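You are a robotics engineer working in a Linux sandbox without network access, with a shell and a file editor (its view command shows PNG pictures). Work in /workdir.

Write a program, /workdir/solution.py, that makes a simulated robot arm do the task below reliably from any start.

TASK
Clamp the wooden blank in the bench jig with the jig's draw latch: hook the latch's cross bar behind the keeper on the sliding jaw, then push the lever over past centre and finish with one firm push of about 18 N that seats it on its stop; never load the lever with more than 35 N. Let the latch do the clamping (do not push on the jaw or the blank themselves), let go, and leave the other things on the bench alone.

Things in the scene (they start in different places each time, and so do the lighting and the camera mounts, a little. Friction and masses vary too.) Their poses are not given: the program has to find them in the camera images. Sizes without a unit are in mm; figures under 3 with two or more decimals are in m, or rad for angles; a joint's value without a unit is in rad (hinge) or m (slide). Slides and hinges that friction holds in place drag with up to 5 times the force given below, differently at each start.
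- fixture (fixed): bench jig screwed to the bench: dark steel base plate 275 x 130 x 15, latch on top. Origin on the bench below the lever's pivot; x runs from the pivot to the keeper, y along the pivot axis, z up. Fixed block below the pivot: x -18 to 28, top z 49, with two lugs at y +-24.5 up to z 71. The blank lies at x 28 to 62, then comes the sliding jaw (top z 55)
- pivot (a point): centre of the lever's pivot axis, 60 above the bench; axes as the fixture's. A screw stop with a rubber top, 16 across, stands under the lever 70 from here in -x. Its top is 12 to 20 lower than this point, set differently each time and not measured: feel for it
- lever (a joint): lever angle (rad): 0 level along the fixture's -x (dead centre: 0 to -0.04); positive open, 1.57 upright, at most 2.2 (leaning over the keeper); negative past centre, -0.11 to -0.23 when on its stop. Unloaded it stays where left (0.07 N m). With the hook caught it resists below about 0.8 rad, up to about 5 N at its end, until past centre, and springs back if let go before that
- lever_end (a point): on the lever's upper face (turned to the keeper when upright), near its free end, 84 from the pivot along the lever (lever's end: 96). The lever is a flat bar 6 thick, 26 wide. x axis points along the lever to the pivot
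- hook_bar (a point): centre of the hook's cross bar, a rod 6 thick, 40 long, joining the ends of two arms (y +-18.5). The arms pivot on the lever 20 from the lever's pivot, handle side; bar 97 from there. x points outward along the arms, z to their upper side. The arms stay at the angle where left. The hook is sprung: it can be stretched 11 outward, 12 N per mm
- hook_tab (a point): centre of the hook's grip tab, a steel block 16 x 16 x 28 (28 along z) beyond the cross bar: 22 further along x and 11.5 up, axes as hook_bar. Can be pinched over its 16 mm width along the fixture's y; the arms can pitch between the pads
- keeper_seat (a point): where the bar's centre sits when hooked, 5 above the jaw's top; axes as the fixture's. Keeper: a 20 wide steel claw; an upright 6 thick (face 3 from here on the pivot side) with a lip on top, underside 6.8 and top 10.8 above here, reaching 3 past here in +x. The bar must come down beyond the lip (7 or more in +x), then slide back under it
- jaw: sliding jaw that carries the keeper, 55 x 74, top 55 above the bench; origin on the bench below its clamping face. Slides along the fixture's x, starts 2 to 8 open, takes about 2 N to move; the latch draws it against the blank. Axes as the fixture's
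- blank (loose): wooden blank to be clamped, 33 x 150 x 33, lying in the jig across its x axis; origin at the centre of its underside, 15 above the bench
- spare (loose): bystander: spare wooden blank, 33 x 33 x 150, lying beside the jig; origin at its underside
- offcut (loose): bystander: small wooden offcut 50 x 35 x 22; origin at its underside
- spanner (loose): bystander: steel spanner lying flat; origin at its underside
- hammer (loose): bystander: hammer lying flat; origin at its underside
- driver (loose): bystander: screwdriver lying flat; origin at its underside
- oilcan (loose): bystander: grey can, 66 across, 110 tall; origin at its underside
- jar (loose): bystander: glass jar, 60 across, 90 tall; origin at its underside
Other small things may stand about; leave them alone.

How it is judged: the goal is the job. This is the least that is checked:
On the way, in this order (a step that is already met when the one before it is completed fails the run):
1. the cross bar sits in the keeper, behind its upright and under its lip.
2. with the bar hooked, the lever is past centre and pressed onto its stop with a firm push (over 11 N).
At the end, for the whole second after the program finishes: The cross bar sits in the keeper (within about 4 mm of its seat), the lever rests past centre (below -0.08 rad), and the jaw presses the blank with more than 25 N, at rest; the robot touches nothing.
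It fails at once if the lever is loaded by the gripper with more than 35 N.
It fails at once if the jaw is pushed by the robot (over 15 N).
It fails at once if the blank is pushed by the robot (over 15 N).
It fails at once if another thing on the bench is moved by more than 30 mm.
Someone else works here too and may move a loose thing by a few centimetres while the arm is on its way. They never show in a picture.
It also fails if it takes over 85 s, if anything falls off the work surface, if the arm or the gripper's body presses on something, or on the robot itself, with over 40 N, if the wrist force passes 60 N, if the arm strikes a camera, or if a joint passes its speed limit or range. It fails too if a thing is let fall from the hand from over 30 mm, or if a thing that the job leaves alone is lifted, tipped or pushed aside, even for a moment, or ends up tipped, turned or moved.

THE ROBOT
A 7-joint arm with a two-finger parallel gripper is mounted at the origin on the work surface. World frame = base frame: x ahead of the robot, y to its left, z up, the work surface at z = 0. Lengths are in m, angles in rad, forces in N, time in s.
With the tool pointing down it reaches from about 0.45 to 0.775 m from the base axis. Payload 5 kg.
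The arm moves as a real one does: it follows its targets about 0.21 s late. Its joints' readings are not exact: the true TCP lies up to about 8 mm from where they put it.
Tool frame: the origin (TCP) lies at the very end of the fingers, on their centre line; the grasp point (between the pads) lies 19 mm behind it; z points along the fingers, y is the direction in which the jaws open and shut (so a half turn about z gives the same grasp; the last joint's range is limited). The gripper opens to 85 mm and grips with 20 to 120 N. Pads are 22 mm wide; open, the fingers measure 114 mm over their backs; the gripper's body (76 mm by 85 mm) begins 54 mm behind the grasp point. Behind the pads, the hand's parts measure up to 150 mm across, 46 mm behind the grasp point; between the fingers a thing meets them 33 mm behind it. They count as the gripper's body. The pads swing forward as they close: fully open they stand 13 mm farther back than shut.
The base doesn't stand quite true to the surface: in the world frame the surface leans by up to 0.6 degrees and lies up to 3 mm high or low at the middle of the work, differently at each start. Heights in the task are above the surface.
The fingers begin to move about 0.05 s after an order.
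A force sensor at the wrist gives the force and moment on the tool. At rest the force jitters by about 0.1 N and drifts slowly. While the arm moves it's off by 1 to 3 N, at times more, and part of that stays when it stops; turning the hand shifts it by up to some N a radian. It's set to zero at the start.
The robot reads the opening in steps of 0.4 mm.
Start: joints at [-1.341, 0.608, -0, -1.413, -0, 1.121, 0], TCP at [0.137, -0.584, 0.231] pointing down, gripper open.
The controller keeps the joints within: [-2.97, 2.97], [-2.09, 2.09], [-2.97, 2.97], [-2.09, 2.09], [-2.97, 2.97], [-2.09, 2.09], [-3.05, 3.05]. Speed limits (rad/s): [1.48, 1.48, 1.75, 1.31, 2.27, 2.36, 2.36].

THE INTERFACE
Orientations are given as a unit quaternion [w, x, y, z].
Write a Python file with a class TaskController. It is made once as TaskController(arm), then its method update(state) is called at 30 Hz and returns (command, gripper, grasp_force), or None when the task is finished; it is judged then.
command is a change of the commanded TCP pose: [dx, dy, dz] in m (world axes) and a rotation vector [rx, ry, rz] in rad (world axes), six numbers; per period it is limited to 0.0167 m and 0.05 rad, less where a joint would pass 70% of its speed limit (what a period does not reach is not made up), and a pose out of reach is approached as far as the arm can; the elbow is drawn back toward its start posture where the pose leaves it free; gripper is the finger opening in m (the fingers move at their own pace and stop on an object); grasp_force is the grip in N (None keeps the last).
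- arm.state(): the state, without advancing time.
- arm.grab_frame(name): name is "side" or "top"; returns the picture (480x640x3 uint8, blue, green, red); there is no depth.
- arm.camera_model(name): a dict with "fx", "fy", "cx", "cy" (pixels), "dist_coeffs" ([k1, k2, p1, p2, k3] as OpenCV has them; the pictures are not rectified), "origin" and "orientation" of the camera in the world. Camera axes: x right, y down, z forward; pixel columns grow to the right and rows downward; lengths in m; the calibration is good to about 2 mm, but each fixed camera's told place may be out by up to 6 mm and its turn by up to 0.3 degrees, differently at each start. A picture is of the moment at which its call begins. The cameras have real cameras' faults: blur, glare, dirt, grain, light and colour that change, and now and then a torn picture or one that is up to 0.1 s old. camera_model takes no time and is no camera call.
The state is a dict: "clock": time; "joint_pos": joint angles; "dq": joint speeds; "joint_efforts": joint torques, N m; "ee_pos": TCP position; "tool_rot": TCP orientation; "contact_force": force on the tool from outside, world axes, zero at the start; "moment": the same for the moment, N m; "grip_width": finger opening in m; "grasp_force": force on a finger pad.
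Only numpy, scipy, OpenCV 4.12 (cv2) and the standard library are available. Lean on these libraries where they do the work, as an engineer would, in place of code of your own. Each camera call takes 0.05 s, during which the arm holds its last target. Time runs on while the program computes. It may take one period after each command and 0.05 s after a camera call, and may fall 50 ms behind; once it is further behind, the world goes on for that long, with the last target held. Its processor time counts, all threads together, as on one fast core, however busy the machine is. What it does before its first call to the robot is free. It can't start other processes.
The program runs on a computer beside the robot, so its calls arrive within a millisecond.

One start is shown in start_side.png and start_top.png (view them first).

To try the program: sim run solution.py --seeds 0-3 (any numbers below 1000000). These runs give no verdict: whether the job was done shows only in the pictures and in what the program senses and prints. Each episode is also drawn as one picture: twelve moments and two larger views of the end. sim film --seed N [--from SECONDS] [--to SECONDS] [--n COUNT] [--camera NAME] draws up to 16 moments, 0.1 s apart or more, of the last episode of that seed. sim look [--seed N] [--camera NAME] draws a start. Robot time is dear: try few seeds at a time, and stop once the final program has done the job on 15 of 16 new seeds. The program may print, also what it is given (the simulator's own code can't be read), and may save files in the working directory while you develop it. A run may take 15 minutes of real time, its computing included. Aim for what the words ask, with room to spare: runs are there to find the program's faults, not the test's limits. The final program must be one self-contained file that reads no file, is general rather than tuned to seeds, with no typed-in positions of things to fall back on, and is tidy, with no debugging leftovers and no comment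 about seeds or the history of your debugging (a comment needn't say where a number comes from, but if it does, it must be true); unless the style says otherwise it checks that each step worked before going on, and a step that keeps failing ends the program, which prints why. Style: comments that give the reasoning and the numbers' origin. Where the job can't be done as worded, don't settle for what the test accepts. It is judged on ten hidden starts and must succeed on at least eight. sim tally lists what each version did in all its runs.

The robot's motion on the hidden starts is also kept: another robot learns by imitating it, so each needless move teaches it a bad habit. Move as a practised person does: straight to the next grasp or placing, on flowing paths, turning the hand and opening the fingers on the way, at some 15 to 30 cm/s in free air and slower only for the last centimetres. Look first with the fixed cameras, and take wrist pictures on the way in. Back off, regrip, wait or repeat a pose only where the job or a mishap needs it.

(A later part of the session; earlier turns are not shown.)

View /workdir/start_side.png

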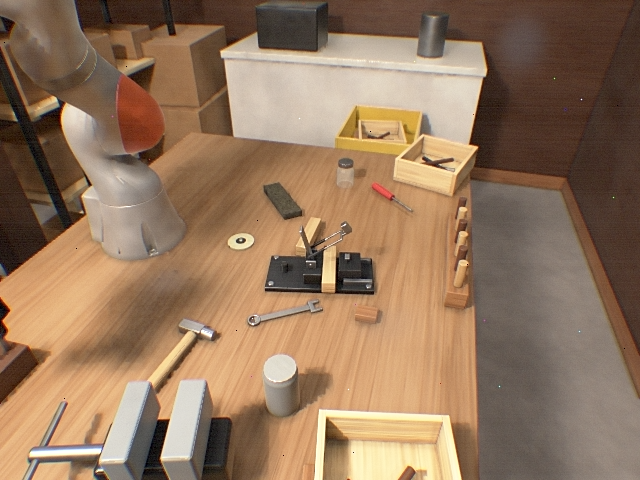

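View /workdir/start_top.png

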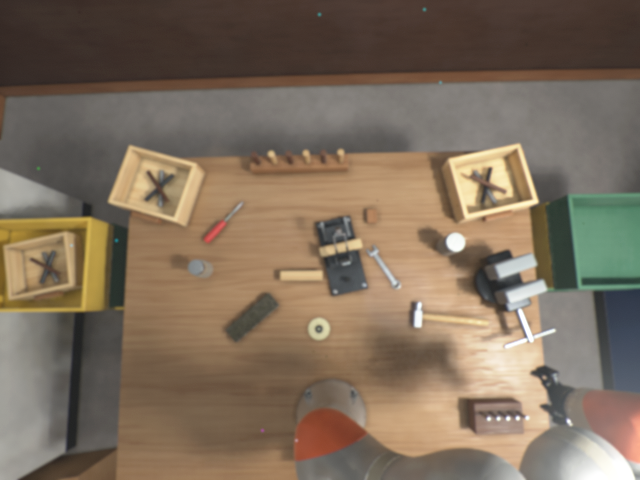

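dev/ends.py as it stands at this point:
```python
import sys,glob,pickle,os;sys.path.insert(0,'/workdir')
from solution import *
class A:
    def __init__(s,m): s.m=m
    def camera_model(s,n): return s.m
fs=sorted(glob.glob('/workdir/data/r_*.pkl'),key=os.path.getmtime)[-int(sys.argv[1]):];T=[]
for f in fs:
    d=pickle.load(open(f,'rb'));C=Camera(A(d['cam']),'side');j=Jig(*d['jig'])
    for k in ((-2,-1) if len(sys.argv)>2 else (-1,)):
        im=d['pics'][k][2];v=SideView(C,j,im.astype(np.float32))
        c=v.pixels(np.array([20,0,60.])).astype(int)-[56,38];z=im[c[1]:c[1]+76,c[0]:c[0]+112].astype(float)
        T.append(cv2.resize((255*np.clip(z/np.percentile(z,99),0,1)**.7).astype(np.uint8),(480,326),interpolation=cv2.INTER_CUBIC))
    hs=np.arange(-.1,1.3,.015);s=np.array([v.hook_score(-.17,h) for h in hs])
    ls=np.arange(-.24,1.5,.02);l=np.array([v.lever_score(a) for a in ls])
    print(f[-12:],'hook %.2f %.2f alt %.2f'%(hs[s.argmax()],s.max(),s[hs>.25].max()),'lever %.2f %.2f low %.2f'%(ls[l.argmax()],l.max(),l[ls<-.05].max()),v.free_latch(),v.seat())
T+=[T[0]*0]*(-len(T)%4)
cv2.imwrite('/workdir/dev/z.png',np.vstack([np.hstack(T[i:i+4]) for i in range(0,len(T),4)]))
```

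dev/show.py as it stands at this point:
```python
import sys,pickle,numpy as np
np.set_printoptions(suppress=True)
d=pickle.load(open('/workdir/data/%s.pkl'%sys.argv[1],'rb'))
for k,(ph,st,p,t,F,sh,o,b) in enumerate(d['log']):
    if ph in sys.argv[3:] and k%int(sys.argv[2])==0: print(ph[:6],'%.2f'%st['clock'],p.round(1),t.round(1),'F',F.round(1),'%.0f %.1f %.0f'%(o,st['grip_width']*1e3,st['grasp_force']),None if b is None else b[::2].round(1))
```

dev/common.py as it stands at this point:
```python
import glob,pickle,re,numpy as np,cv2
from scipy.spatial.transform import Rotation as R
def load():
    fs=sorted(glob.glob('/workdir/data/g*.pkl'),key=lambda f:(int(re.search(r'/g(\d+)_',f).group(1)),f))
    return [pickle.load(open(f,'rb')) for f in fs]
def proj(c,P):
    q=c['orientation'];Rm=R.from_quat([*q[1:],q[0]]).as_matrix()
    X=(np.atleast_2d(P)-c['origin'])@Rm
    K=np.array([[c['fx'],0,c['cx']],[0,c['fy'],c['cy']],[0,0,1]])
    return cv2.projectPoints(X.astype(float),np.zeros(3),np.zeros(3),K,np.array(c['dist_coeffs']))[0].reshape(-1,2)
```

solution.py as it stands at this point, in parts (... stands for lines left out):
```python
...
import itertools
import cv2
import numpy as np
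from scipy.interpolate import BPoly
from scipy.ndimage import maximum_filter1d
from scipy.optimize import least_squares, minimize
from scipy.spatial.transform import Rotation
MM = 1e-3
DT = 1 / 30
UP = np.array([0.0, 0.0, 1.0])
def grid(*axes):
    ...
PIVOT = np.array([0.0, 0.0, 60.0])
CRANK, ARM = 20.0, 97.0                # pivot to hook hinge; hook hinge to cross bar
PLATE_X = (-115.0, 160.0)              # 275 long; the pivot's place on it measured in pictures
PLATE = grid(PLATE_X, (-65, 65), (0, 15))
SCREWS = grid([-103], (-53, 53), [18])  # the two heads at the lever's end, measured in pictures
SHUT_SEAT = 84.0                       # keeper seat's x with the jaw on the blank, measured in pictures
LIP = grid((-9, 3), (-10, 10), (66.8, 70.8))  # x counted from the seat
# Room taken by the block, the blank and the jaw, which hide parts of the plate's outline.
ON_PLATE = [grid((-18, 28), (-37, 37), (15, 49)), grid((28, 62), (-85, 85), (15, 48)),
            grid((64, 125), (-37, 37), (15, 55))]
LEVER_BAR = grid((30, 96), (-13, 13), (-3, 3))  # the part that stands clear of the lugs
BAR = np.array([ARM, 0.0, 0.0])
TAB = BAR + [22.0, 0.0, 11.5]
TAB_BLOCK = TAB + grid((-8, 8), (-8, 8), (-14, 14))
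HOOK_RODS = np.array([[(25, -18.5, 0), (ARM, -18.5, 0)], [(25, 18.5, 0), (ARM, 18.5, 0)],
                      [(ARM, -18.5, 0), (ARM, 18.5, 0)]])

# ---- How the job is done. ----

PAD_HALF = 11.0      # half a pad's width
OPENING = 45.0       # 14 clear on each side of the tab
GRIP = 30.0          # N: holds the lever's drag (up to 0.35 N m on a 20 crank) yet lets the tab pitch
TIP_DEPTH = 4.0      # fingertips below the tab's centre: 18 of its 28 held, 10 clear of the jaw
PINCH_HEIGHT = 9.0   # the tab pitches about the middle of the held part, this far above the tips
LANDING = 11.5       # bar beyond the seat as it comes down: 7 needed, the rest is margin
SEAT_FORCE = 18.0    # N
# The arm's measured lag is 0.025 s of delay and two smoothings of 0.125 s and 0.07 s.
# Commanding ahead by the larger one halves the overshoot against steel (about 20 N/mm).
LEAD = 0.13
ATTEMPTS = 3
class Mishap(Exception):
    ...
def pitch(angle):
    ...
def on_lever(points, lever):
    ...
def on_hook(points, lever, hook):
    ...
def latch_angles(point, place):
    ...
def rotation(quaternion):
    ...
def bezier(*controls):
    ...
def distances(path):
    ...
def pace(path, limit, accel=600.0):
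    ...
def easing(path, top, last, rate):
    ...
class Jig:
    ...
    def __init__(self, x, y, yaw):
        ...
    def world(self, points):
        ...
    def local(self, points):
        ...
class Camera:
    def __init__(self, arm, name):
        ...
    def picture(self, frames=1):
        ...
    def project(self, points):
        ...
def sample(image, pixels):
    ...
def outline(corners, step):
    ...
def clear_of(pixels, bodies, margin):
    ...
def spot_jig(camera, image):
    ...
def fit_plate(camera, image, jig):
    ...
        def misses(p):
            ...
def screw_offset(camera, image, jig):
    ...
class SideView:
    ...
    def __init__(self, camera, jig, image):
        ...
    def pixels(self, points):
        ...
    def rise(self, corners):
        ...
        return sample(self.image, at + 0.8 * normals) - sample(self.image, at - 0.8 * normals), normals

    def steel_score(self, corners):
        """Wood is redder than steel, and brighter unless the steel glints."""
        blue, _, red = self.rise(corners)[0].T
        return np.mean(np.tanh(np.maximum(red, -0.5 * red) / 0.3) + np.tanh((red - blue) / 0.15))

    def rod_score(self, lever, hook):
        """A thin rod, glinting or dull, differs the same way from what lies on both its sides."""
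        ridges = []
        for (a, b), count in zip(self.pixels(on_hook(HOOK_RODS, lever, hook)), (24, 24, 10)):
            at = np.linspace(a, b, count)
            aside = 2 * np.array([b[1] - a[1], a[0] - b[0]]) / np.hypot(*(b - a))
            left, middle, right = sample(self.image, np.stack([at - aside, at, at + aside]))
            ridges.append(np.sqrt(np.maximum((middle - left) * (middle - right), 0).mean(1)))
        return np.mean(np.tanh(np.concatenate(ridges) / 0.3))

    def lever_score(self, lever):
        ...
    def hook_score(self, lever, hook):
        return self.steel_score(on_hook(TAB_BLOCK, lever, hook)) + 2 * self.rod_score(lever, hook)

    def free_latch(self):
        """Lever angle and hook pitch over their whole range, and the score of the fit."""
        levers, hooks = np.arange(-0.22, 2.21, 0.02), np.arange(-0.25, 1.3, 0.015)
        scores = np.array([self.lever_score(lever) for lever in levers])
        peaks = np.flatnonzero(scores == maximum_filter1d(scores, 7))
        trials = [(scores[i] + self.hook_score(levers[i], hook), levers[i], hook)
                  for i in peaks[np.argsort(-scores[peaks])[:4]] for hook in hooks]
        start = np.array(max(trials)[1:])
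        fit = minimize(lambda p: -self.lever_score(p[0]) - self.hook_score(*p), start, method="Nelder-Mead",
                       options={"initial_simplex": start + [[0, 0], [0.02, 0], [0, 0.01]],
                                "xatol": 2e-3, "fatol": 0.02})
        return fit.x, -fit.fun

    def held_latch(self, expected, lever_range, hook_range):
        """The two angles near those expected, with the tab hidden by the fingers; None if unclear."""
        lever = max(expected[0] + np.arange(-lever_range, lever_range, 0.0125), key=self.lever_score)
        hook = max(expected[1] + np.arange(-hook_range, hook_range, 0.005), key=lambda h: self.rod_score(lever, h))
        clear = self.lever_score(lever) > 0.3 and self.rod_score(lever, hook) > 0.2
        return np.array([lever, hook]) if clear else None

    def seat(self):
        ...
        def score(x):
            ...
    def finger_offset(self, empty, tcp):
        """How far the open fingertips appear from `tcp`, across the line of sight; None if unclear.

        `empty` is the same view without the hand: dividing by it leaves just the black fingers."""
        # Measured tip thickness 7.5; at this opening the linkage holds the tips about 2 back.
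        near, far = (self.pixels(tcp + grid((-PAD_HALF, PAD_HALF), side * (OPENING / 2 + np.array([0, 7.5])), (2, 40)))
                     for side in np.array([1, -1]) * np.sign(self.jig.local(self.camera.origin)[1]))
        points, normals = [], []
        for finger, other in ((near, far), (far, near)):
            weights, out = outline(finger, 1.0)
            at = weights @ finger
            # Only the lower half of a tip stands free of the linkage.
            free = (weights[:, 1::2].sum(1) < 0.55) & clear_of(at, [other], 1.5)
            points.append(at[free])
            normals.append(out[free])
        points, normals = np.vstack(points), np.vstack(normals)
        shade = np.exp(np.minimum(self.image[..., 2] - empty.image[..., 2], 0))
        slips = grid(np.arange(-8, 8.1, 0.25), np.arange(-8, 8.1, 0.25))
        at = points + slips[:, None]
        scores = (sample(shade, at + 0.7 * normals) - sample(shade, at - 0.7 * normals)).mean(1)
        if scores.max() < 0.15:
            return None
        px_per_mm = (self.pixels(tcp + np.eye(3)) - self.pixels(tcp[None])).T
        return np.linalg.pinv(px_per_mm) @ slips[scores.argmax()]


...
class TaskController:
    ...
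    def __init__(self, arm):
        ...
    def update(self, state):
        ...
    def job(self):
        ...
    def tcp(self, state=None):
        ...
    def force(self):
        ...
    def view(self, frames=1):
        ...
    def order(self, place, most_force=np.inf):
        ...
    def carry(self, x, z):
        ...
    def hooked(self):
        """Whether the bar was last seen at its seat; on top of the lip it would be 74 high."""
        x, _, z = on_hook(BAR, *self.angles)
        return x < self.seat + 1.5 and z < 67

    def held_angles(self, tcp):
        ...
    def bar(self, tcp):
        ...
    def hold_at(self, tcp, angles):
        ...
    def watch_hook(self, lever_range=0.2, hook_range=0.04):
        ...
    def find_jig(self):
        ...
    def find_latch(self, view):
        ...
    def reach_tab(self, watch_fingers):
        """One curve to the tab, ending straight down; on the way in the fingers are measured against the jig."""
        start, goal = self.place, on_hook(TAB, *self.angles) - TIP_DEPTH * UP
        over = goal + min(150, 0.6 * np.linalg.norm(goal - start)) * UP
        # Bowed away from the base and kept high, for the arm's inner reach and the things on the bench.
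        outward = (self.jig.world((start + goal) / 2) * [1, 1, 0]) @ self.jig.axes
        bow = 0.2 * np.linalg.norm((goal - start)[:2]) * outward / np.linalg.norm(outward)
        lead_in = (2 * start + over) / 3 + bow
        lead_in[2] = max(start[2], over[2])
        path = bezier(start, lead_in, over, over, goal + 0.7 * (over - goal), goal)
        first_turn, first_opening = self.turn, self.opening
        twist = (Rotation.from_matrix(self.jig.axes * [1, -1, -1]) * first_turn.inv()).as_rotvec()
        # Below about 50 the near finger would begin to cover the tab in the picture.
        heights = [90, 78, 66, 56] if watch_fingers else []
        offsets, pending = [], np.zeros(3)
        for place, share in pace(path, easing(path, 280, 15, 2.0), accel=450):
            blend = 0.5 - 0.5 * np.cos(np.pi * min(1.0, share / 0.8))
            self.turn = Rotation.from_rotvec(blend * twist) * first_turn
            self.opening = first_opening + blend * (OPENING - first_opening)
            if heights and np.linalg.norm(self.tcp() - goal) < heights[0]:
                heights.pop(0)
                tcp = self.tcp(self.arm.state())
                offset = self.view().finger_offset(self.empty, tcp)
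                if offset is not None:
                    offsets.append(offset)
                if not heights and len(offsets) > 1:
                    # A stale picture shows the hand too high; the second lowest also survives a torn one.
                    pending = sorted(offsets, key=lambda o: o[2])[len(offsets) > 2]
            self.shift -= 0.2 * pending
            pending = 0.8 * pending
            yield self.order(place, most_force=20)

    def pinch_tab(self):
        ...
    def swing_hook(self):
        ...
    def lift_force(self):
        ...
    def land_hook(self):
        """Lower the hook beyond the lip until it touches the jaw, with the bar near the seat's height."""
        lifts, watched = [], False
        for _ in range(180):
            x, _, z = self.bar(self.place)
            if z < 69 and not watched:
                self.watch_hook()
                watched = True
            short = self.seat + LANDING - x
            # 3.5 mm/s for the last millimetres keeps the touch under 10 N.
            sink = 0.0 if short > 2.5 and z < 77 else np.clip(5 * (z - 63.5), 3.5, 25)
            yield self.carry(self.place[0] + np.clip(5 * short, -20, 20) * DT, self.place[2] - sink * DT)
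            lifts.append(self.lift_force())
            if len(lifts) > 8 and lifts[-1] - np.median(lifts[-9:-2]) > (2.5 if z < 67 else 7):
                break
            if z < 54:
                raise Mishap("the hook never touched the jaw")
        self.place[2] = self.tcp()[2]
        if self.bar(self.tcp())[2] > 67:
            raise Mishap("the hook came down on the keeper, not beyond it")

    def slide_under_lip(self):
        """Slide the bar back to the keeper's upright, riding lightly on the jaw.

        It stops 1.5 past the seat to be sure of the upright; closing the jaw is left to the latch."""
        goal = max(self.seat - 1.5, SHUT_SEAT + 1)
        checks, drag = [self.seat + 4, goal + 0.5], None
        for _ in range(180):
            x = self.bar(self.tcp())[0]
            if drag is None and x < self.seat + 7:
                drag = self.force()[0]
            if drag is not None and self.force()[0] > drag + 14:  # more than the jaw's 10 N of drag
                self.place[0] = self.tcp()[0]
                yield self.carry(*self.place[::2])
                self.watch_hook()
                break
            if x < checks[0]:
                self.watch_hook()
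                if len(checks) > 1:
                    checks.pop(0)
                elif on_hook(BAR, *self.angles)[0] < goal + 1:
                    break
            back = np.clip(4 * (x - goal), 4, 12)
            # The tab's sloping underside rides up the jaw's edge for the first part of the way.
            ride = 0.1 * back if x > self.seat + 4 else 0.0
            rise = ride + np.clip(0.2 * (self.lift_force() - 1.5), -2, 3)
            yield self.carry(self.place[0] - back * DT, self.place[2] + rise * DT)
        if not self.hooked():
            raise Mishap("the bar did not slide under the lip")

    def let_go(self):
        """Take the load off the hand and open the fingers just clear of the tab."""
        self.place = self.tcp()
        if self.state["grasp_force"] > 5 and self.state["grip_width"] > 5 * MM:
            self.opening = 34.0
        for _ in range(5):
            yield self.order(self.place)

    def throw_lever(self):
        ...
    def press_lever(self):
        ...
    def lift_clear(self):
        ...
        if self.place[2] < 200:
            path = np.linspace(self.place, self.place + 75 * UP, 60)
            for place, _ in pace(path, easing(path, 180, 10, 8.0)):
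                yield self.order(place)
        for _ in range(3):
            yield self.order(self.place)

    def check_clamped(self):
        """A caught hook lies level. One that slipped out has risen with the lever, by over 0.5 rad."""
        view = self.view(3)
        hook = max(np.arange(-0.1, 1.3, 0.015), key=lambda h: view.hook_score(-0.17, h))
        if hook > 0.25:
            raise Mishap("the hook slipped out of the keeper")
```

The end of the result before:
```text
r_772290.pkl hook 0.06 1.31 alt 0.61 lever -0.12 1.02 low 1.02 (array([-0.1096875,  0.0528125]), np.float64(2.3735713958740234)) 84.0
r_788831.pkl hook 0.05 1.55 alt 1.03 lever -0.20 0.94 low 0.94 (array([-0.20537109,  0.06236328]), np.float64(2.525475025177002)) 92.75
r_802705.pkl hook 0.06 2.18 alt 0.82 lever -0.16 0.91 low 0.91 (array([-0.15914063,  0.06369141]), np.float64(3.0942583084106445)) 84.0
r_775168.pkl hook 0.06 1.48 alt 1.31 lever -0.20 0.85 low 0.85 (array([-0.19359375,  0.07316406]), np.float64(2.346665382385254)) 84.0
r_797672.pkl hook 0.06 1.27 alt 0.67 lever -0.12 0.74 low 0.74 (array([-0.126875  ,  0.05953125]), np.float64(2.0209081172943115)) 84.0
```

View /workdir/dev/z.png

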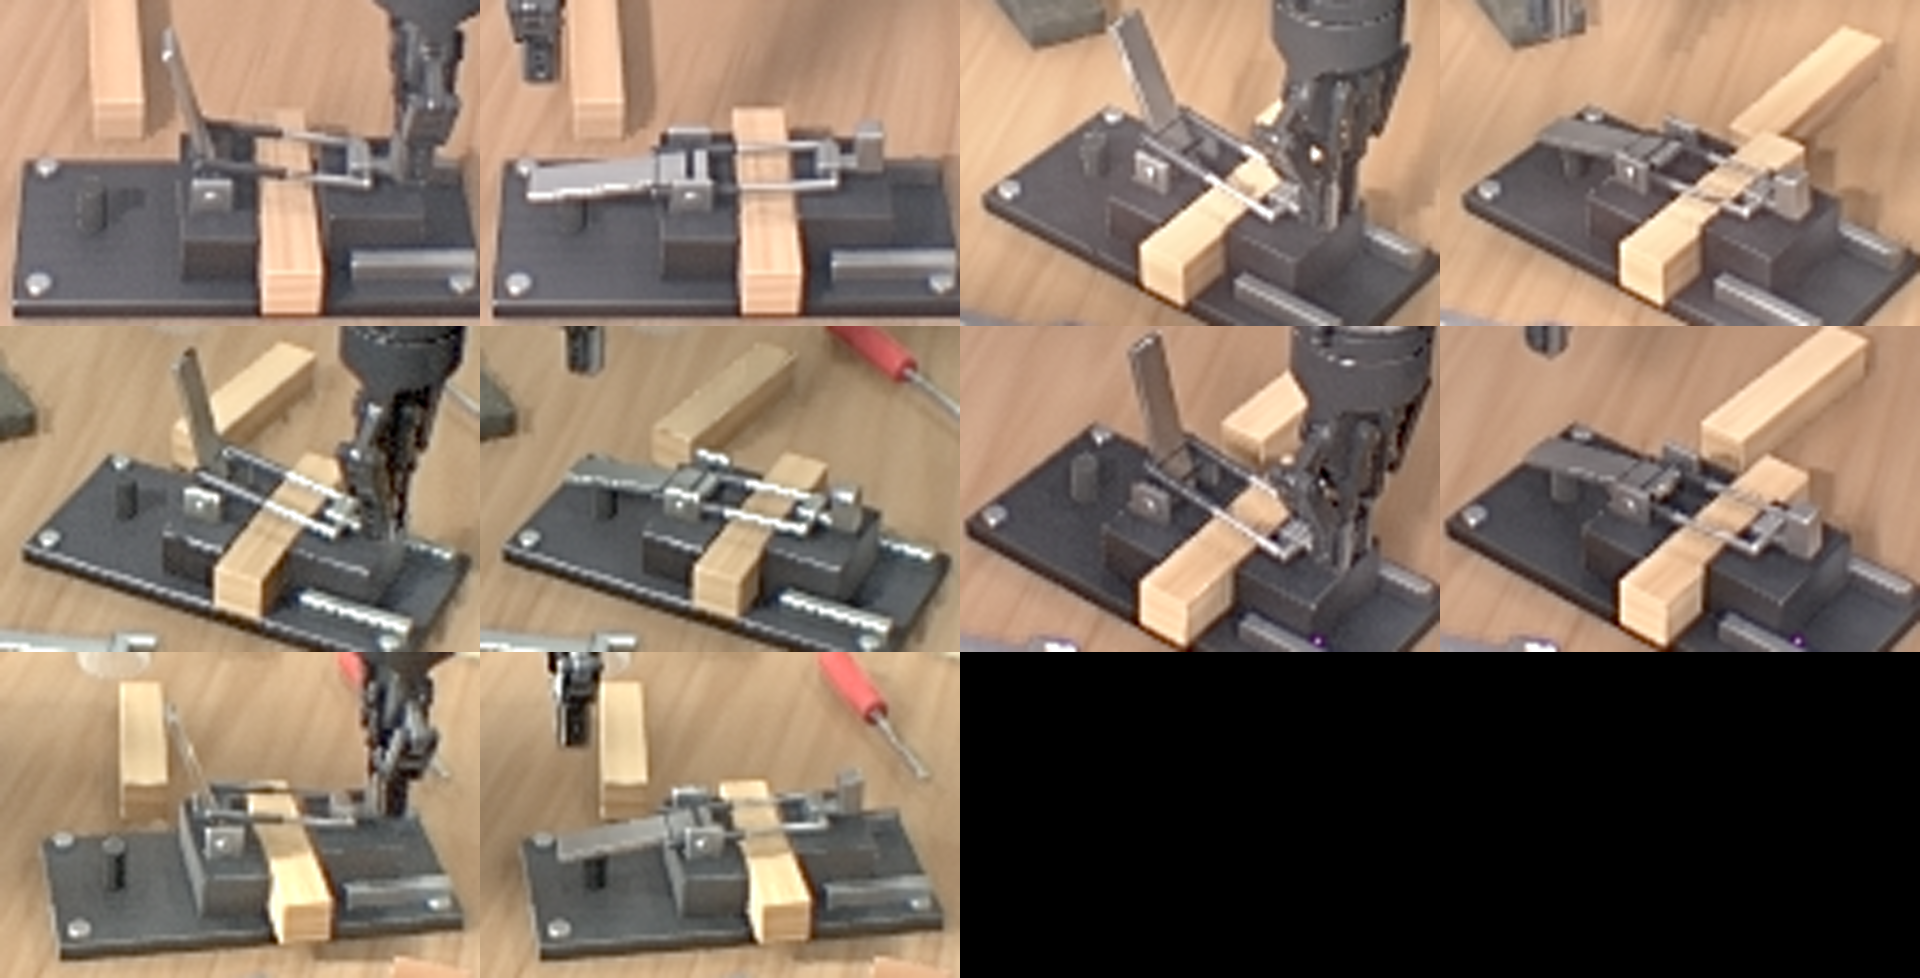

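```bash
cd /workdir; python3 - <<'E'
s=open('solution.py').read()
def rep(a,b):
    global s
    assert s.count(a)==1,a
    s=s.replace(a,b)
rep("def rod_score(self, lever, hook):","def rod_score(self, lever, hook, stretch=0.0):")
rep("on_hook(HOOK_RODS, lever, hook)","on_hook(HOOK_RODS + [stretch, 0, 0], lever, hook)")
rep("""        return self.steel_score(on_hook(TAB_BLOCK, lever, hook)) + 2 * self.rod_score(lever, hook)
""","""        x, _, z = on_hook(BAR, lever, hook)
        stretch = max(0.0, SHUT_SEAT - x) if z < UNDER_LIP else 0.0  # a caught hook is held out by the keeper
        tab = on_hook(TAB_BLOCK + [stretch, 0, 0], lever, hook)
        return self.steel_score(tab) + 2 * self.rod_score(lever, hook, stretch)
""")
rep("# Room taken by","UNDER_LIP = 67.0                       # the bar's centre is at most 64 high under the lip, 74 on top\n# Room taken by")
rep('''        """Whether the bar was last seen at its seat; on top of the lip it would be 74 high."""''','''        """Whether the bar was last seen in the keeper."""''')
rep("+ 1.5 and z < 67","+ 1.5 and z < UNDER_LIP")
rep("(2.5 if z < 67 else 7)","(2.5 if z < UNDER_LIP else 7)")
rep("[2] > 67:","[2] > UNDER_LIP:")
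rep("""        lever = max(expected[0] + np.arange(-lever_range, lever_range, 0.0125), key=self.lever_score)
        hook = max(expected[1] + np.arange(-hook_range, hook_range, 0.005), key=lambda h: self.rod_score(lever, h))
""","""        levers = expected[0] + np.arange(-lever_range, lever_range, 0.0125)
        hooks = expected[1] + np.arange(-hook_range, hook_range, 0.005)
        hook = max(hooks, key=lambda h: self.rod_score(expected[0], h))
        lever = max(levers, key=lambda a: self.lever_score(a) + self.rod_score(a, hook))
        hook = max(hooks, key=lambda h: self.rod_score(lever, h))
""")
rep("if z < 69 and not","if z < 67.5 and not")
rep("5 * (z - 63.5)","4.5 * (z - 63.8)")
rep("""                self.watch_hook()
                if len(checks) > 1:""","""                self.watch_hook(lever_range=0.2 if len(checks) > 1 else 0.12)
                if len(checks) > 1:""")
rep("on_hook(TAB, *self.angles) - TIP_DEPTH * UP","on_hook(TAB, *self.angles) - [CREEP, 0, TIP_DEPTH]")
rep("PINCH_HEIGHT = 9.0 ","CREEP = 2.0          # pads start this far inward: the pull on the tab moves them outward by 3 to 7\nPINCH_HEIGHT = 9.0 ")
i=s.index("    def check_clamped")
s=s[:i]+'''    def check_clamped(self):
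        """A hook that slipped out would have risen with the lever, and a lever short of centre sprung back."""
        self.angles, _ = self.view(3).free_latch()
        if not self.hooked():
            raise Mishap("the hook slipped out of the keeper")
        if self.angles[0] > -0.06:  # between dead centre and the highest stop
            raise Mishap("the lever did not stay past centre")
'''
open('solution.py','w').write(s)
E
python3 dev/ends.py 5
cat > dev/f1.py <<'E'

_T2=TaskController
class TaskController(_T2):
    n=0
    def slide_under_lip(s):
        s.n+=1
        if s.n>1: yield from _T2.slide_under_lip(s)
E
cat > dev/f2.py <<'E'

_T2=TaskController
class TaskController(_T2):
    n=0
    def find_latch(s,v):
        _T2.find_latch(s,v); s.n+=1
        if s.n==1: s.seat-=12
E
cat solution.py dev/wrap.py dev/f1.py > dev/fault1.py; cat solution.py dev/wrap.py dev/f2.py > dev/fault2.py
sim run dev/fault1.py --seeds 3;  sim run dev/fault2.py --seeds 5
```

```text
r_772290.pkl hook 0.06 1.66 alt 0.61 lever -0.12 1.02 low 1.02 (array([-0.11099609,  0.05370605]), np.float64(2.726874828338623)) 84.0
r_788831.pkl hook 0.08 1.87 alt 1.03 lever -0.20 0.94 low 0.94 (array([-0.20917114,  0.08433777]), np.float64(2.8452727794647217)) 92.75
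r_802705.pkl hook 0.06 2.22 alt 0.82 lever -0.16 0.91 low 0.91 (array([-0.15917969,  0.0690332 ]), np.float64(3.1601722240448)) 84.0
r_775168.pkl hook 0.06 1.47 alt 1.31 lever -0.20 0.85 low 0.85 (array([-0.19971191,  0.08178101]), np.float64(2.3498167991638184)) 84.0
r_797672.pkl hook 0.06 1.51 alt 0.67 lever -0.12 0.74 low 0.74 (array([-0.13009766,  0.05288086]), np.float64(2.243809700012207)) 84.0
seed 3: ran (29.94 s, 0.82 s of it while the program computed)
  peaks (forces smoothed over 0.04 s; joint_speed as a share of its limit): {'wrist_N': 18.74, 'joint_speed': 0.56}
  printed:
    Attempt 1 failed: the hook slipped out of the keeper
    Attempt 2 failed: the fingers did not close on the 16 mm tab
    Attempt 3 failed: the fingers did not close on the 16 mm tab
    Gave up after 3 attempts.
    file r_785061 seat 89.5 yaw 5
    finger 3.6583 [105.7  -4.2 208.1] [ 0.1 -0.3 -0.5]
    finger 3.7417 [107.3  -1.3 194.3] [0. 0. 0.]
    finger 3.825 [107.9  -0.1 183.9] [ 0.2 -0.6 -1. ]
    finger 3.9417 [108.    0.4 173.8] [-0.4 -0.7 -1. ]
    held 6.69 [1.71 0.01] (array([1.75, 0.  ]), array([99.9,  0. , 80.6]), array([100.6,   0. ,  80. ]), 0.57, 0.72)
    held 7.34 [ 1.75 -0.11] (array([ 1.62, -0.1 ]), array([100. ,   0. ,  68.7]), array([97.4,  0. , 70.4]), 0.6, 0.73)
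    reach_tab          0.0 Fmin [-3.6 -1.9 -2.7] max [2.  2.4 2.2] end [107.5   0.  121.1] shift [-2.4  2.9  1. ] bar None
    pinch_tab          5.1 Fmin [-0.5 -1.2 -0.6] max [0.9 0.2 0.6] end [107.5   0.1 119.8] shift [-2.4  2.8  1. ] bar None
    swing_hook         6.0 Fmin [-10.4  -1.1  -0.4] max [0.6 0.7 3.6] end [120.9  -0.   89.4] shift [-2.4  2.7  1. ] bar [99.7  0.  81.2]
    land_hook          6.7 Fmin [-14.1  -0.9   1.4] max [-3.7  0.4  5.3] end [125.7  -0.   64.7] shift [-2.4  2.6  1. ] bar [99.6  0.  62.4]
    throw_lever        8.8 Fmin [-13.7  -1.3  -2.8] max [4.5 1.5 8.7] end [-81.7  -0.   59.9] shift [-2.4  2.6  1. ] bar [-74.4   0.   80.8]
    press_lever       12.6 Fmin [-4.6 -0.1  2.3] max [ 2.4  0.9 18.4] end [-81.7  -0.1  55.1] shift [-2.4  2.6  1. ] bar [-75.5   0.   76.4]
    lift_clear        14.7 Fmin [-4.5 -1.  -1.7] max [ 0.6  0.8 18. ] end [-81.9  -0.  129.9] shift [-2.4  2.6  1. ] bar [-56.5   0.  126.2]
    let_go            15.6 Fmin [-0.1 -0.2 -0. ] max [ 0.2 -0.   0.3] end [-82.   -0.  129.9] shift [-2.4  2.6  1. ] bar [-56.6   0.  126.2]
    lift_clear        16.1 Fmin [-1.5 -0.8 -1.2] max [0.8 0.6 2. ] end [-81.9  -0.1 205.1] shift [-2.4  2.6  1. ] bar [-43.4   0.  168.5]
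    reach_tab         17.0 Fmin [-2.1 -1.8 -0.7] max [3.1 1.6 2.3] end [ 34.2  -0.  159.9] shift [-2.4  2.6  1. ] bar [ 34.1   0.  140.5]
    pinch_tab         19.4 Fmin [-0.4 -0.5 -0.3] max [0.3 0.4 0.4] end [ 34.3  -0.1 158.3] shift [-2.5  3.3  0.6] bar [ 34.2   0.  138.9]
    let_go            22.1 Fmin [-0.1 -0.  -0.2] max [0.3 0.2 0.3] end [ 34.   -0.1 158.3] shift [-2.5  3.3  0.6] bar [ 34.    0.  138.9]
    lift_clear        22.2 Fmin [-1.1 -0.5 -1.5] max [1.  1.1 2.3] end [ 33.5  -0.1 233.4] shift [-2.5  3.3  0.6] bar [ 33.4   0.  172. ]
    reach_tab         23.2 Fmin [-0.4 -0.4 -0.9] max [1.2 1.5 1.2] end [ 34.2  -0.  159.5] shift [-2.5  3.3  0.6] bar [ 34.1   0.  140.1]
    pinch_tab         24.8 Fmin [-0.3 -0.2 -0.6] max [0.2 0.4 0.3] end [ 34.2  -0.  158.2] shift [-2.5  3.3  0.5] bar [ 34.1   0.  138.8]
    let_go            27.5 Fmin [-0.2 -0.2 -0.2] max [0.4 0.  0.1] end [ 33.9  -0.1 158.2] shift [-2.5  3.3  0.5] bar [ 33.9   0.  138.7]
    lift_clear        27.7 Fmin [-0.5 -1.  -2.4] max [1.  0.6 2.1] end [ 33.5  -0.1 233.2] shift [-2.5  3.3  0.5] bar [ 33.3   0.  172. ]
    end               28.6 Fmin [ 0.1 -0.1  0.2] max [ 0.1 -0.1  0.2] end [ 33.4  -0.1 233.3] shift [-2.5  3.3  0.5] bar [ 33.3   0.  172. ]
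seed 3 drawn, picture: /workdir/pics/film_23_3.png
1 run
seed 5: ran (23.37 s, 0.58 s of it while the program computed)
  peaks (forces smoothed over 0.04 s; joint_speed as a share of its limit): {'wrist_N': 26.97, 'joint_speed': 0.52}
  printed:
    Attempt 1 failed: the hook came down on the keeper, not beyond it
    Clamped.
    file r_781582 seat 88.25 yaw -11
    finger 4.075 [ 95.4  -4.  222.8] [-3.3 -0.5  0.9]
    finger 4.1583 [ 95.8  -1.1 209.5] [-2.7 -0.3  1. ]
    finger 4.2417 [ 95.9   0.1 199.5] [-2.8  0.   1.5]
    finger 4.325 [ 95.9   0.5 192.3] [-3.5 -0.2  1.5]
    held 7.38 [1.14 0.03] (array([1.28, 0.04]), array([88.6,  0. , 81.4]), array([91.1,  0. , 83.4]), 0.66, 0.63)
    held 11.96 [ 1.58 -0.04] (array([ 1.52, -0.04]), array([97.1,  0. , 76.2]), array([95.8,  0. , 75.7]), 0.4, 0.59)
    held 12.44 [ 1.68 -0.12] (array([ 1.7 , -0.11]), array([98.6,  0. , 68.7]), array([99. ,  0. , 69.6]), 0.45, 0.55)
    held 14.56 [ 1.38 -0.16] (array([ 1.43, -0.18]), array([92. ,  0. , 63.9]), array([92.6,  0. , 62.2]), 0.37, 0.47)
    held 15.21 [ 1.14 -0.17] (array([ 1.15, -0.16]), array([87.2,  0. , 61.9]), array([87.7,  0. , 63. ]), 0.7, 0.46)
    reach_tab          0.0 Fmin [-2.5 -2.8 -1.6] max [1.8 1.5 2.3] end [ 95.5   0.  140.1] shift [ 5.7 -1.4 -0.9] bar None
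    pinch_tab          5.5 Fmin [-1.5 -5.  -2.9] max [1.4 0.2 1.1] end [ 94.8   1.6 137.3] shift [ 6.7 -4.6  1.1] bar None
    swing_hook         6.6 Fmin [-5.7 -1.1 -4.4] max [8.8 1.8 7.7] end [110.4  -0.   91. ] shift [ 6.7 -4.1  1.1] bar [88.6  0.  82.2]
    land_hook          7.4 Fmin [6.4 0.6 4.7] max [7.9 1.3 5.9] end [108.8  -0.   79.8] shift [ 6.7 -3.9  1.1] bar [88.3  0.  74.7]
    let_go             7.9 Fmin [-1.7 -1.9 -0.4] max [ 6.7  0.7 35. ] end [108.5  -0.   77.7] shift [ 6.7 -3.9  1.1] bar [87.8  0.  72.9]
    lift_clear         8.1 Fmin [-0.5 -0.2 -1.7] max [1.  2.1 1.5] end [108.9   0.  154.1] shift [ 6.7 -3.9  1.1] bar [ 92.8   0.  131.1]
    reach_tab          9.0 Fmin [-0.7 -0.5 -0.3] max [1.1 0.9 2.3] end [108.6  -0.   82.8] shift [ 6.7 -3.9  1.1] bar [88.5  0.  77.2]
    pinch_tab         10.7 Fmin [-0.6 -0.2 -0.1] max [0.1 0.6 4.3] end [108.6  -0.   81.2] shift [ 6.6 -3.8  1.1] bar [88.3  0.  75.9]
    swing_hook        11.6 Fmin [-13.2  -0.9  -3.6] max [-0.9  0.6  2.9] end [116.6   0.1  82.8] shift [ 6.6 -3.9  1.1] bar [96.2  0.  76.2]
    land_hook         12.0 Fmin [-10.6  -0.5  -0.9] max [-3.8  0.5  6. ] end [122.7   0.1  65.6] shift [ 6.6 -3.8  1.1] bar [99.3  0.  62.6]
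    slide_under_lip   13.8 Fmin [-4.9 -0.5 -2.2] max [12.   0.9  9.1] end [109.7  -0.   67.3] shift [ 6.6 -3.5  1.1] bar [87.3  0.  61.9]
    throw_lever       15.2 Fmin [-1.8 -1.1 -2.5] max [11.8  1.4  3.5] end [-81.8   0.   59.9] shift [ 6.6 -3.5  1.1] bar [-74.1   0.   81.8]
    press_lever       18.6 Fmin [-3.6 -1.7 -0.3] max [ 1.3  0.6 17.9] end [-81.9   0.1  51.6] shift [ 6.6 -3.5  1.1] bar [-75.9   0.   74.2]
    lift_clear        20.8 Fmin [-3.5 -1.4 -1.1] max [ 2.4  1.7 17.9] end [-81.9   0.  126.4] shift [ 6.6 -3.5  1.1] bar [-57.9   0.  126.7]
    end               21.7 Fmin [-0.1 -0.1 -0.1] max [-0.1 -0.1 -0.1] end [-82.    0.  126.4] shift [ 6.6 -3.5  1.1] bar [-57.9   0.  126.7]
seed 5 drawn, picture: /workdir/pics/film_24_5.png
1 run
```

```bash
cd /workdir; cat > dev/pics.py <<'E'
import sys,pickle;sys.path.insert(0,'/workdir')
from solution import *
class A:
    def __init__(s,m): s.m=m
    def camera_model(s,n): return s.m
T=[]
for f in sys.argv[1:]:
  d=pickle.load(open('/workdir/data/%s.pkl'%f,'rb'));C=Camera(A(d['cam']),'side');j=Jig(*d['jig'])
  for ph,t,im in d['pics'][4:]:
    v=SideView(C,j,im.astype(np.float32))
    c=v.pixels(np.array([20,0,110.])).astype(int)-[56,48];z=im[c[1]:c[1]+96,c[0]:c[0]+112].astype(float)
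    T.append(cv2.resize((255*np.clip(z/np.percentile(z,99),0,1)**.7).astype(np.uint8),(480,412),interpolation=cv2.INTER_CUBIC))
    if ph=='end': print(v.free_latch())
T+=[T[0]*0]*(-len(T)%4)
cv2.imwrite('/workdir/dev/z.png',np.vstack([np.hstack(T[i:i+4]) for i in range(0,len(T),4)]))
E
python3 dev/pics.py r_785061 r_781582; python3 dev/show.py r_781582 1 land_hook let_go | head -22
```

View /workdir/dev/z.png

```text
(array([1.60617187, 0.01898438]), np.float64(2.995504856109619))
(array([ 1.61404297, -0.09699707]), np.float64(2.9400038719177246))
(array([-0.1475  ,  0.983125]), np.float64(2.068909168243408))
(array([-0.13813477,  0.9786499 ]), np.float64(2.0763678550720215))
(array([-0.14559082,  0.97933472]), np.float64(2.054403305053711))
(array([1.17426758, 0.04146729]), np.float64(2.693075180053711))
(array([ 1.11882812, -0.03615234]), np.float64(2.5382258892059326))
(array([ 1.50747528, -0.04578766]), np.float64(2.304060459136963))
(array([ 1.7021875 , -0.10460937]), np.float64(2.3087985515594482))
(array([-0.22695801, -0.18622314]), np.float64(2.1536905765533447))
(array([-0.22683594,  0.19181641]), np.float64(2.1467819213867188))
(array([-0.16341797,  0.07074707]), np.float64(3.1274631023406982))
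land_h 7.38 [109.4   0.   87.6] [110.4  -0.   90.1] F [7.3 1.1 5.2] 0 15.4 32 [91.1 83.4]
land_h 7.46 [109.    0.   86.7] [110.5   0.   88.6] F [7.3 0.8 5.5] 0 15.4 32 [91.  82.2]
land_h 7.49 [108.8   0.   85.9] [110.4  -0.   88.1] F [7.9 1.3 5.6] 0 15.4 32 [90.8 81.7]
land_h 7.53 [108.5   0.   85.1] [110.2  -0.   87.5] F [7.1 0.8 5.9] 0 15.4 32 [90.5 81.2]
land_h 7.56 [108.4   0.   84.2] [109.9  -0.   86.8] F [7.3 1.  5.8] 0 15.4 32 [90.2 80.7]
land_h 7.59 [108.3   0.   83.4] [109.7  -0.   86.1] F [7.3 0.6 5.3] 0 15.4 32 [89.9 80.1]
land_h 7.62 [108.2   0.   82.6] [109.4  -0.   85.4] F [7.  0.6 5. ] 0 15.4 32 [89.6 79.4]
land_h 7.66 [108.1   0.   81.7] [109.2  -0.   84.6] F [6.7 0.9 5.2] 0 15.4 32 [89.3 78.8]
land_h 7.69 [108.1   0.   80.9] [109.1  -0.   83.8] F [6.4 0.7 5.1] 0 15.4 32 [89.1 78.1]
land_h 7.72 [108.1   0.   80.1] [109.  -0.  83.] F [6.8 0.7 4.7] 0 15.4 32 [88.8 77.4]
land_h 7.76 [108.1   0.   79.2] [108.9  -0.   82.2] F [6.7 1.1 5. ] 0 15.4 32 [88.7 76.7]
land_h 7.79 [108.1   0.   78.4] [108.8  -0.   81.4] F [6.4 0.8 5.6] 0 15.4 32 [88.5 76. ]
land_h 7.83 [108.2   0.   77.6] [108.8  -0.   80.6] F [6.4 0.8 4.7] 0 15.4 32 [88.4 75.3]
land_h 7.86 [108.2   0.   76.7] [108.8  -0.   79.8] F [6.5 0.6 4.7] 0 15.4 32 [88.3 74.7]
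let_go 7.89 [108.8  -0.   78.9] [108.8  -0.   78.9] F [ 6.7  0.2 13.8] 34 15.4 34 [88.2 74. ]
let_go 7.92 [108.8  -0.   78.9] [108.9   0.   78.6] F [-1.7 -1.9 35. ] 34 15.4 37 [88.3 73.7]
let_go 7.96 [108.8  -0.   78.9] [109.    0.   78.6] F [2.3 0.7 3.4] 34 16.9 0 [88.4 73.7]
let_go 7.99 [108.8  -0.   78.9] [108.7  -0.   77.9] F [-0.2  0.2 -0.4] 34 21.4 0 [88.  73.1]
let_go 8.03 [108.8  -0.   78.9] [108.5  -0.   77.7] F [-0.   0.6 -0.1] 34 26.2 0 [87.8 72.9]
land_h 11.96 [120.3   0.   82.4] [117.6   0.   82.9] F [-10.6  -0.3  -0.9] 0 15.4 32 [95.8 75.7]
land_h 12.04 [120.5   0.   81.6] [119.2   0.   82.8] F [-9.6 -0.1 -0.2] 0 15.4 32 [97.5 75.7]
land_h 12.07 [120.7   0.   80.7] [119.7   0.   82.5] F [-9.2  0.1  0.2] 0 15.4 32 [97.9 75.4]
```

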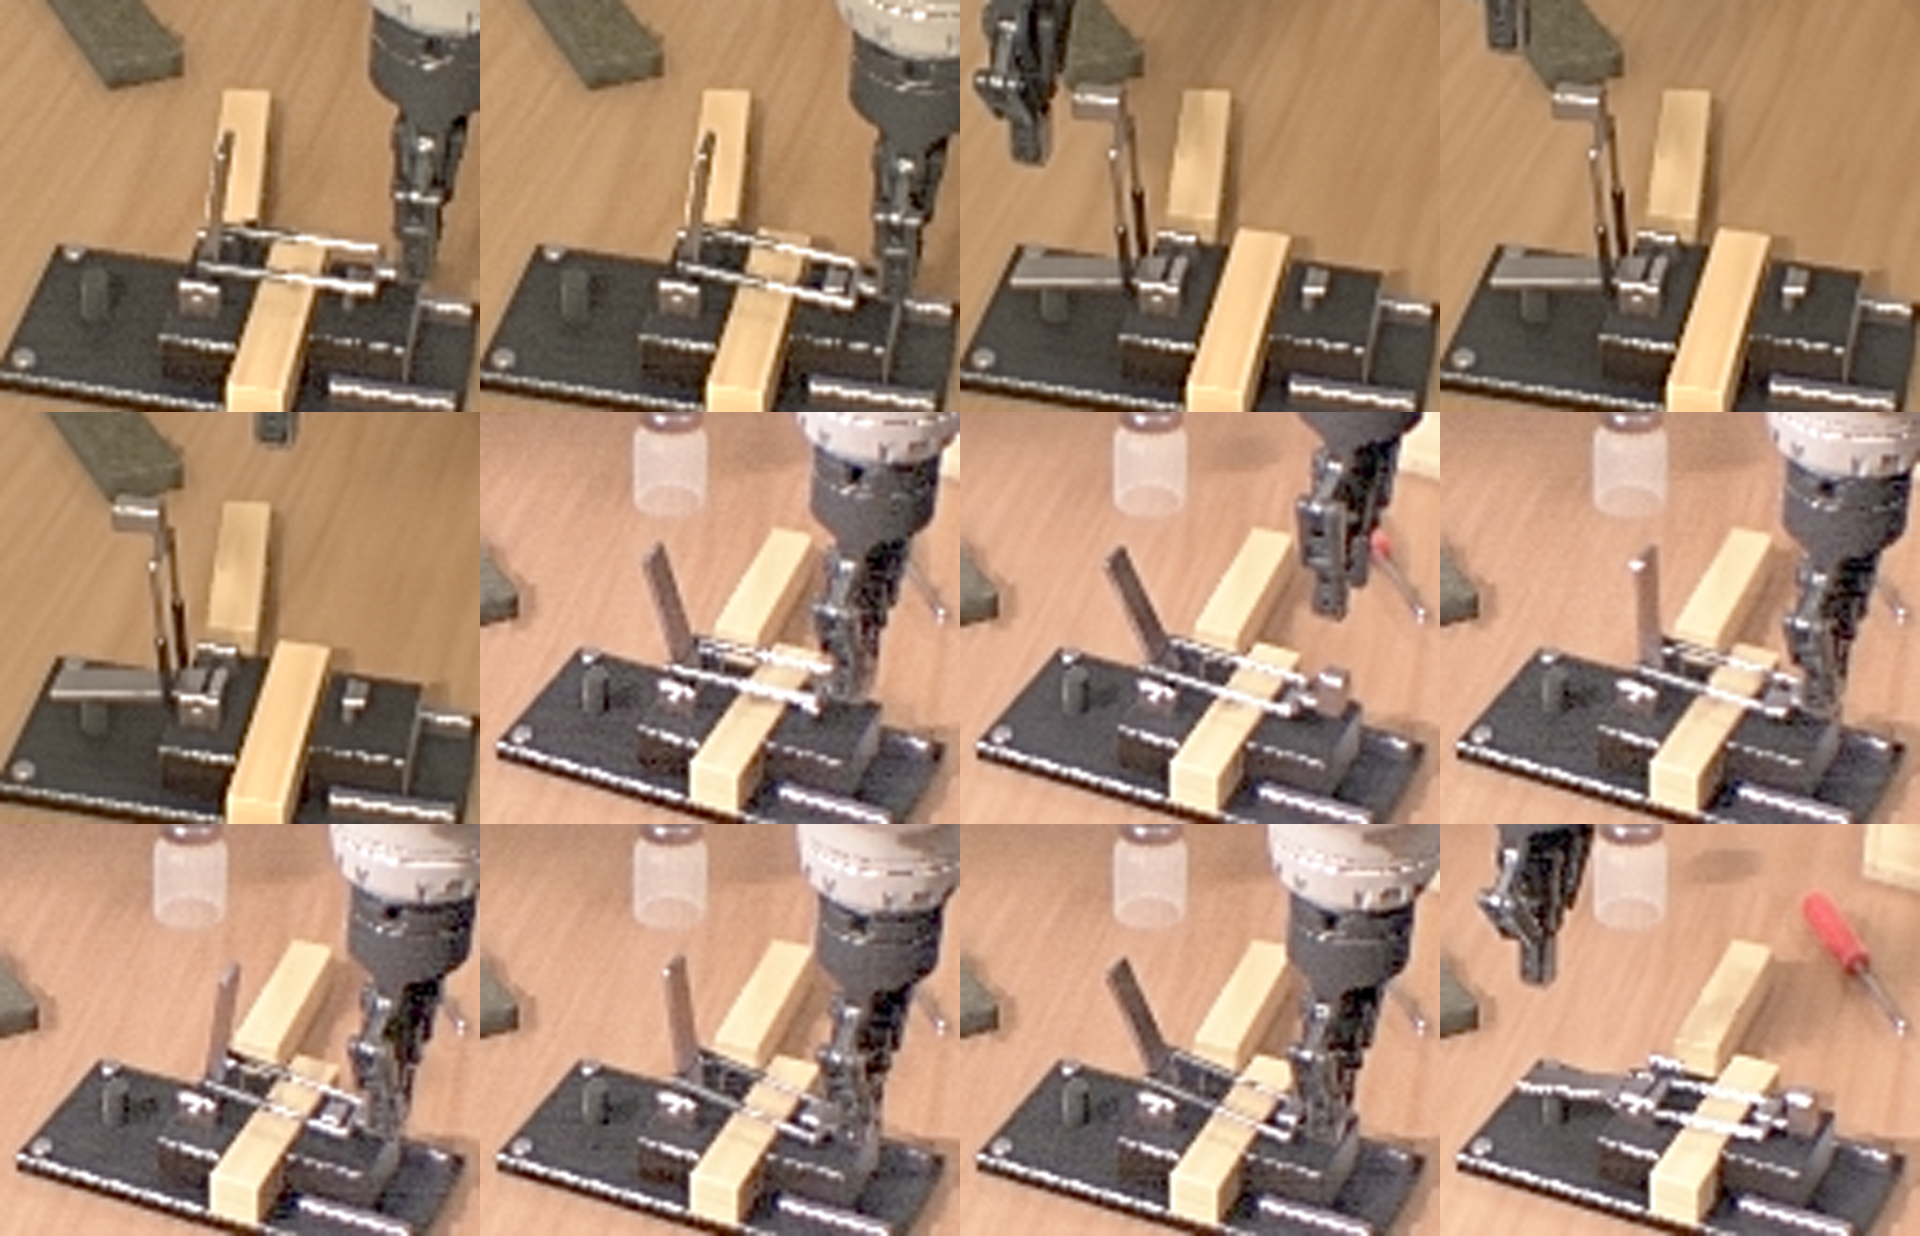

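```bash
cd /workdir; python3 - <<'E'
s=open('solution.py').read()
def rep(a,b):
    global s
    assert s.count(a)==1,a
    s=s.replace(a,b)
rep("np.arange(-0.25, 1.3, 0.015)","np.arange(-0.25, 2.0, 0.015)")
rep("""[:4]] for hook in hooks]""","""[:4]] for hook in hooks
                  if on_hook(BAR, levers[i], hook)[2] > 56]  # the bar cannot lie below the jaw's top""")
rep("""        if self.state["grasp_force"] > 5 and self.state["grip_width"] > 5 * MM:
            self.opening = 34.0
""","""        self.opening = 34.0
""")
rep("# Measured tip thickness 7.5; at this opening the linkage holds the tips about 2 back.","# The tips are taken as 7.5 thick; at this opening the linkage holds them about 2 back.")
rep("""        near, far = (self.pixels(tcp + grid((-PAD_HALF, PAD_HALF), side * (OPENING / 2 + np.array([0, 7.5])), (2, 40)))
                     for side in np.array([1, -1]) * np.sign(self.jig.local(self.camera.origin)[1]))
""","""        tip = grid((-PAD_HALF, PAD_HALF), (OPENING / 2, OPENING / 2 + 7.5), (2, 40))
        left, right = self.pixels(tcp + tip), self.pixels(tcp + tip * [1, -1, 1])
""")
rep("((near, far), (far, near))","((left, right), (right, left))")
open('solution.py','w').write(s)
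E
cat solution.py dev/wrap.py dev/f1.py > dev/fault1.py; sim run dev/fault1.py --seeds 3
cat > dev/t6.py <<'E'
import sys;sys.path.insert(0,'/workdir')
from solution import *
from common import load
class A:
    def __init__(s,d): s.d=d;s.k=0
    def camera_model(s,n): return s.d['cam'][n]
    def state(s): return s.d['st']
    def grab_frame(s,n): s.k+=1; return s.d[n][s.k%5]
for i,d in enumerate(load()):
    t=TaskController(A(d));t.find_jig();t.find_latch(t.empty);print(i,t.angles.round(2),t.seat,t.shift.round(1),round(t.empty.free_latch()[1],2))
E
cd dev; python3 t6.py
```

```text
seed 3: ran (39.88 s, 1.38 s of it while the program computed)
  peaks (forces smoothed over 0.04 s; joint_speed as a share of its limit): {'wrist_N': 48.88, 'joint_speed': 0.51}
  printed:
    Attempt 1 failed: the hook slipped out of the keeper
    Attempt 2 failed: the hand met more than 45 N
    Clamped.
    file r_785061 seat 91.25 yaw 5
    finger 3.7667 [105.7  -4.2 208.1] [ 0.1 -0.6 -1. ]
    finger 3.85 [107.3  -1.3 194.3] [ 0.1 -0.3 -0.5]
    finger 3.9333 [107.9  -0.1 183.9] [-0.2  0.9  1.4]
    finger 4.05 [108.    0.4 173.8] [-0.5 -0.4 -0.5]
    held 6.8 [1.71 0.01] (array([1.6, 0. ]), array([99.9,  0. , 80.6]), array([97.6,  0. , 80.3]), 0.52, 0.74)
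    held 7.48 [ 1.73 -0.12] (array([ 1.65, -0.12]), array([99.5,  0. , 68.4]), array([98. ,  0. , 68.6]), 0.81, 0.73)
    held 22.54 [1.74 0.02] (array([ 1.65, -0.05]), array([100.4,   0. ,  81.2]), array([98.5,  0. , 74.6]), 0.6, 0.69)
    held 26.74 [ 1.71 -0.04] (array([ 1.62, -0.06]), array([99.7,  0. , 75.8]), array([97.9,  0. , 74.5]), 0.54, 0.79)
    held 27.19 [ 1.79 -0.12] (array([ 1.65, -0.12]), array([100.6,   0. ,  68.3]), array([97.9,  0. , 68.2]), 0.68, 0.78)
    held 29.98 [ 1.54 -0.18] (array([ 1.64, -0.17]), array([94.8,  0. , 62.6]), array([97. ,  0. , 63.5]), 0.65, 0.77)
    held 30.66 [ 1.29 -0.16] (array([ 1.4 , -0.16]), array([90.2,  0. , 63.9]), array([92.4,  0. , 63.9]), 0.49, 0.73)
    held 31.11 [ 1.29 -0.16] (array([ 1.28, -0.16]), array([90.2,  0. , 63.9]), array([90. ,  0. , 63.8]), 0.5, 0.72)
    reach_tab          0.0 Fmin [-3.  -2.3 -3.1] max [2.  1.9 2.4] end [107.5   0.  121.1] shift [-1.8  2.7  0.5] bar None
    pinch_tab          5.2 Fmin [-0.6 -0.7 -0.8] max [0.9 0.2 0.6] end [107.5   0.  119.9] shift [-1.7  2.5  0.6] bar None
    swing_hook         6.1 Fmin [-10.4  -0.5   0.2] max [0.6 0.8 3.7] end [120.9  -0.   89.4] shift [-1.7  2.6  0.6] bar [99.7  0.  81.2]
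    land_hook          6.8 Fmin [-13.9  -0.6   1.3] max [-8.7  0.4  4.3] end [127.6  -0.   64.4] shift [-1.7  2.5  0.6] bar [99.7  0.  61.2]
    throw_lever        9.2 Fmin [-13.5  -1.7  -3.4] max [4.5 1.4 8.7] end [-81.7  -0.   60. ] shift [-1.7  2.5  0.6] bar [-74.1   0.   81.8]
    press_lever       13.0 Fmin [-4.7 -0.6  2.3] max [ 2.4  0.8 18.3] end [-81.7  -0.1  54.7] shift [-1.7  2.5  0.6] bar [-75.4   0.   77. ]
    lift_clear        15.2 Fmin [-4.6 -1.  -6.5] max [ 1.4  3.8 18.1] end [-81.9  -0.  129.5] shift [-1.7  2.5  0.6] bar [-54.5   0.  125.2]
    let_go            16.1 Fmin [-0.3 -0.5 -0.2] max [ 0.  -0.2  0.2] end [-82.   -0.  129.4] shift [-1.7  2.5  0.6] bar [-54.6   0.  125.2]
    lift_clear        16.7 Fmin [-0.6 -1.  -1.7] max [0.9 1.1 1.2] end [-81.9  -0.  204.7] shift [-1.7  2.5  0.6] bar [-42.6   0.  168.8]
    reach_tab         17.7 Fmin [-0.9 -0.9 -0.7] max [1.7 0.6 1.4] end [-48.7   0.  171. ] shift [-1.7  2.5  0.6] bar [-29.1   0.  156.6]
    pinch_tab         19.3 Fmin [-1.8 -0.5 -0.2] max [0.3 3.8 9.9] end [-48.3  -1.1 170.6] shift [-2.1  4.  -0.4] bar [-28.8   0.  156.1]
    swing_hook        20.3 Fmin [-16.8  -2.7 -13.4] max [-2.4  2.2 36.3] end [126.8  -0.   85.6] shift [-2.1  2.8 -0.4] bar [99.8  0.  81.3]
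    let_go            22.5 Fmin [-15.7  -1.6  -0.5] max [ 4.7  1.9 47.6] end [128.1  -0.1  84.5] shift [-2.1  2.9 -0.4] bar [99.   0.  73.9]
    lift_clear        22.8 Fmin [-0.4 -0.6 -1.9] max [1.1 0.8 1.3] end [127.5  -0.1 160.6] shift [-2.1  2.9 -0.4] bar [ 98.3   0.  122.9]
    reach_tab         23.7 Fmin [-1.  -1.1 -1.1] max [1.1 0.9 1. ] end [113.9   0.   82.4] shift [-2.1  2.9 -0.4] bar [85.1  0.  71.4]
    pinch_tab         25.5 Fmin [-0.1 -0.6 -0.6] max [0.4 0.2 4. ] end [113.9   0.1  80.6] shift [-2.1  2.7 -0.3] bar [84.9  0.  70. ]
    swing_hook        26.4 Fmin [-15.9  -0.7  -5.6] max [-0.6 -0.   3. ] end [119.3   0.   82.2] shift [-2.1  2.6 -0.3] bar [98.9  0.  75.7]
    land_hook         26.7 Fmin [-15.6  -0.6  -5.7] max [-12.7   0.5   3.1] end [128.3  -0.   65.4] shift [-2.1  2.5 -0.3] bar [101.4   0.   60.7]
    slide_under_lip   29.1 Fmin [-13.2  -0.8  -0.3] max [19.4  0.7  8. ] end [112.5  -0.   68.3] shift [-2.1  2.5 -0.3] bar [90.3  0.  63.9]
    throw_lever       31.1 Fmin [-2.8 -2.  -2.4] max [16.1  1.9  5.4] end [-81.6  -0.1  59.9] shift [-2.1  2.5 -0.3] bar [-74.1   0.   82. ]
    press_lever       34.6 Fmin [-1.5 -0.4  1.8] max [ 3.2  0.9 17.8] end [-81.7  -0.1  50.1] shift [-2.1  2.5 -0.3] bar [-76.2   0.   73. ]
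    lift_clear        37.3 Fmin [-1.2 -0.9 -1. ] max [ 1.1  0.8 17.9] end [-81.9  -0.  124.9] shift [-2.1  2.5 -0.3] bar [-57.3   0.  125.3]
    end               38.2 Fmin [ 0.  -0.4  0.3] max [ 0.  -0.4  0.3] end [-82.  -0. 125.] shift [-2.1  2.5 -0.3] bar [-57.3   0.  125.3]
seed 3 drawn, picture: /workdir/pics/film_25_3.png
1 run
0 [1.47 0.45] 92.0 [2.5 0.3 0. ] 2.77
1 [1.5  0.33] 90.0 [2.2 8.5 0. ] 2.46
2 [1.61 0.26] 92.0 [ 0.5 -2.   0. ] 2.06
3 [1.52 0.28] 89.5 [-2.2  2.3  0. ] 2.52
4 [1.38 0.46] 88.25 [ 3. -2.  0.] 2.18
5 [1.55 0.33] 90.0 [ 0.8 -1.   0. ] 2.32
6 [1.26 0.5 ] 88.0 [ 2.5 -7.5  0. ] 2.57
7 [1.31 0.53] 90.75 [ 4.2 -4.9  0. ] 2.6
8 [1.64 0.21] 93.25 [2.5 2.3 0. ] 2.78
9 [1.36 0.5 ] 91.75 [5.8 0.  0. ] 3.08
10 [1.58 0.25] 89.5 [ 1.5 -6.2  0. ] 2.59
11 [1.17 0.76] 89.0 [-1.5 -2.3  0. ] 2.77
12 [1.38 0.56] 87.25 [2.8 2.9 0. ] 2.63
13 [1.53 0.39] 92.0 [4.8 1.  0. ] 2.22
14 [1.42 0.49] 92.75 [-0.2  0.3  0. ] 2.1
15 [1.23 0.68] 87.25 [3.8 6.8 0. ] 2.86
```

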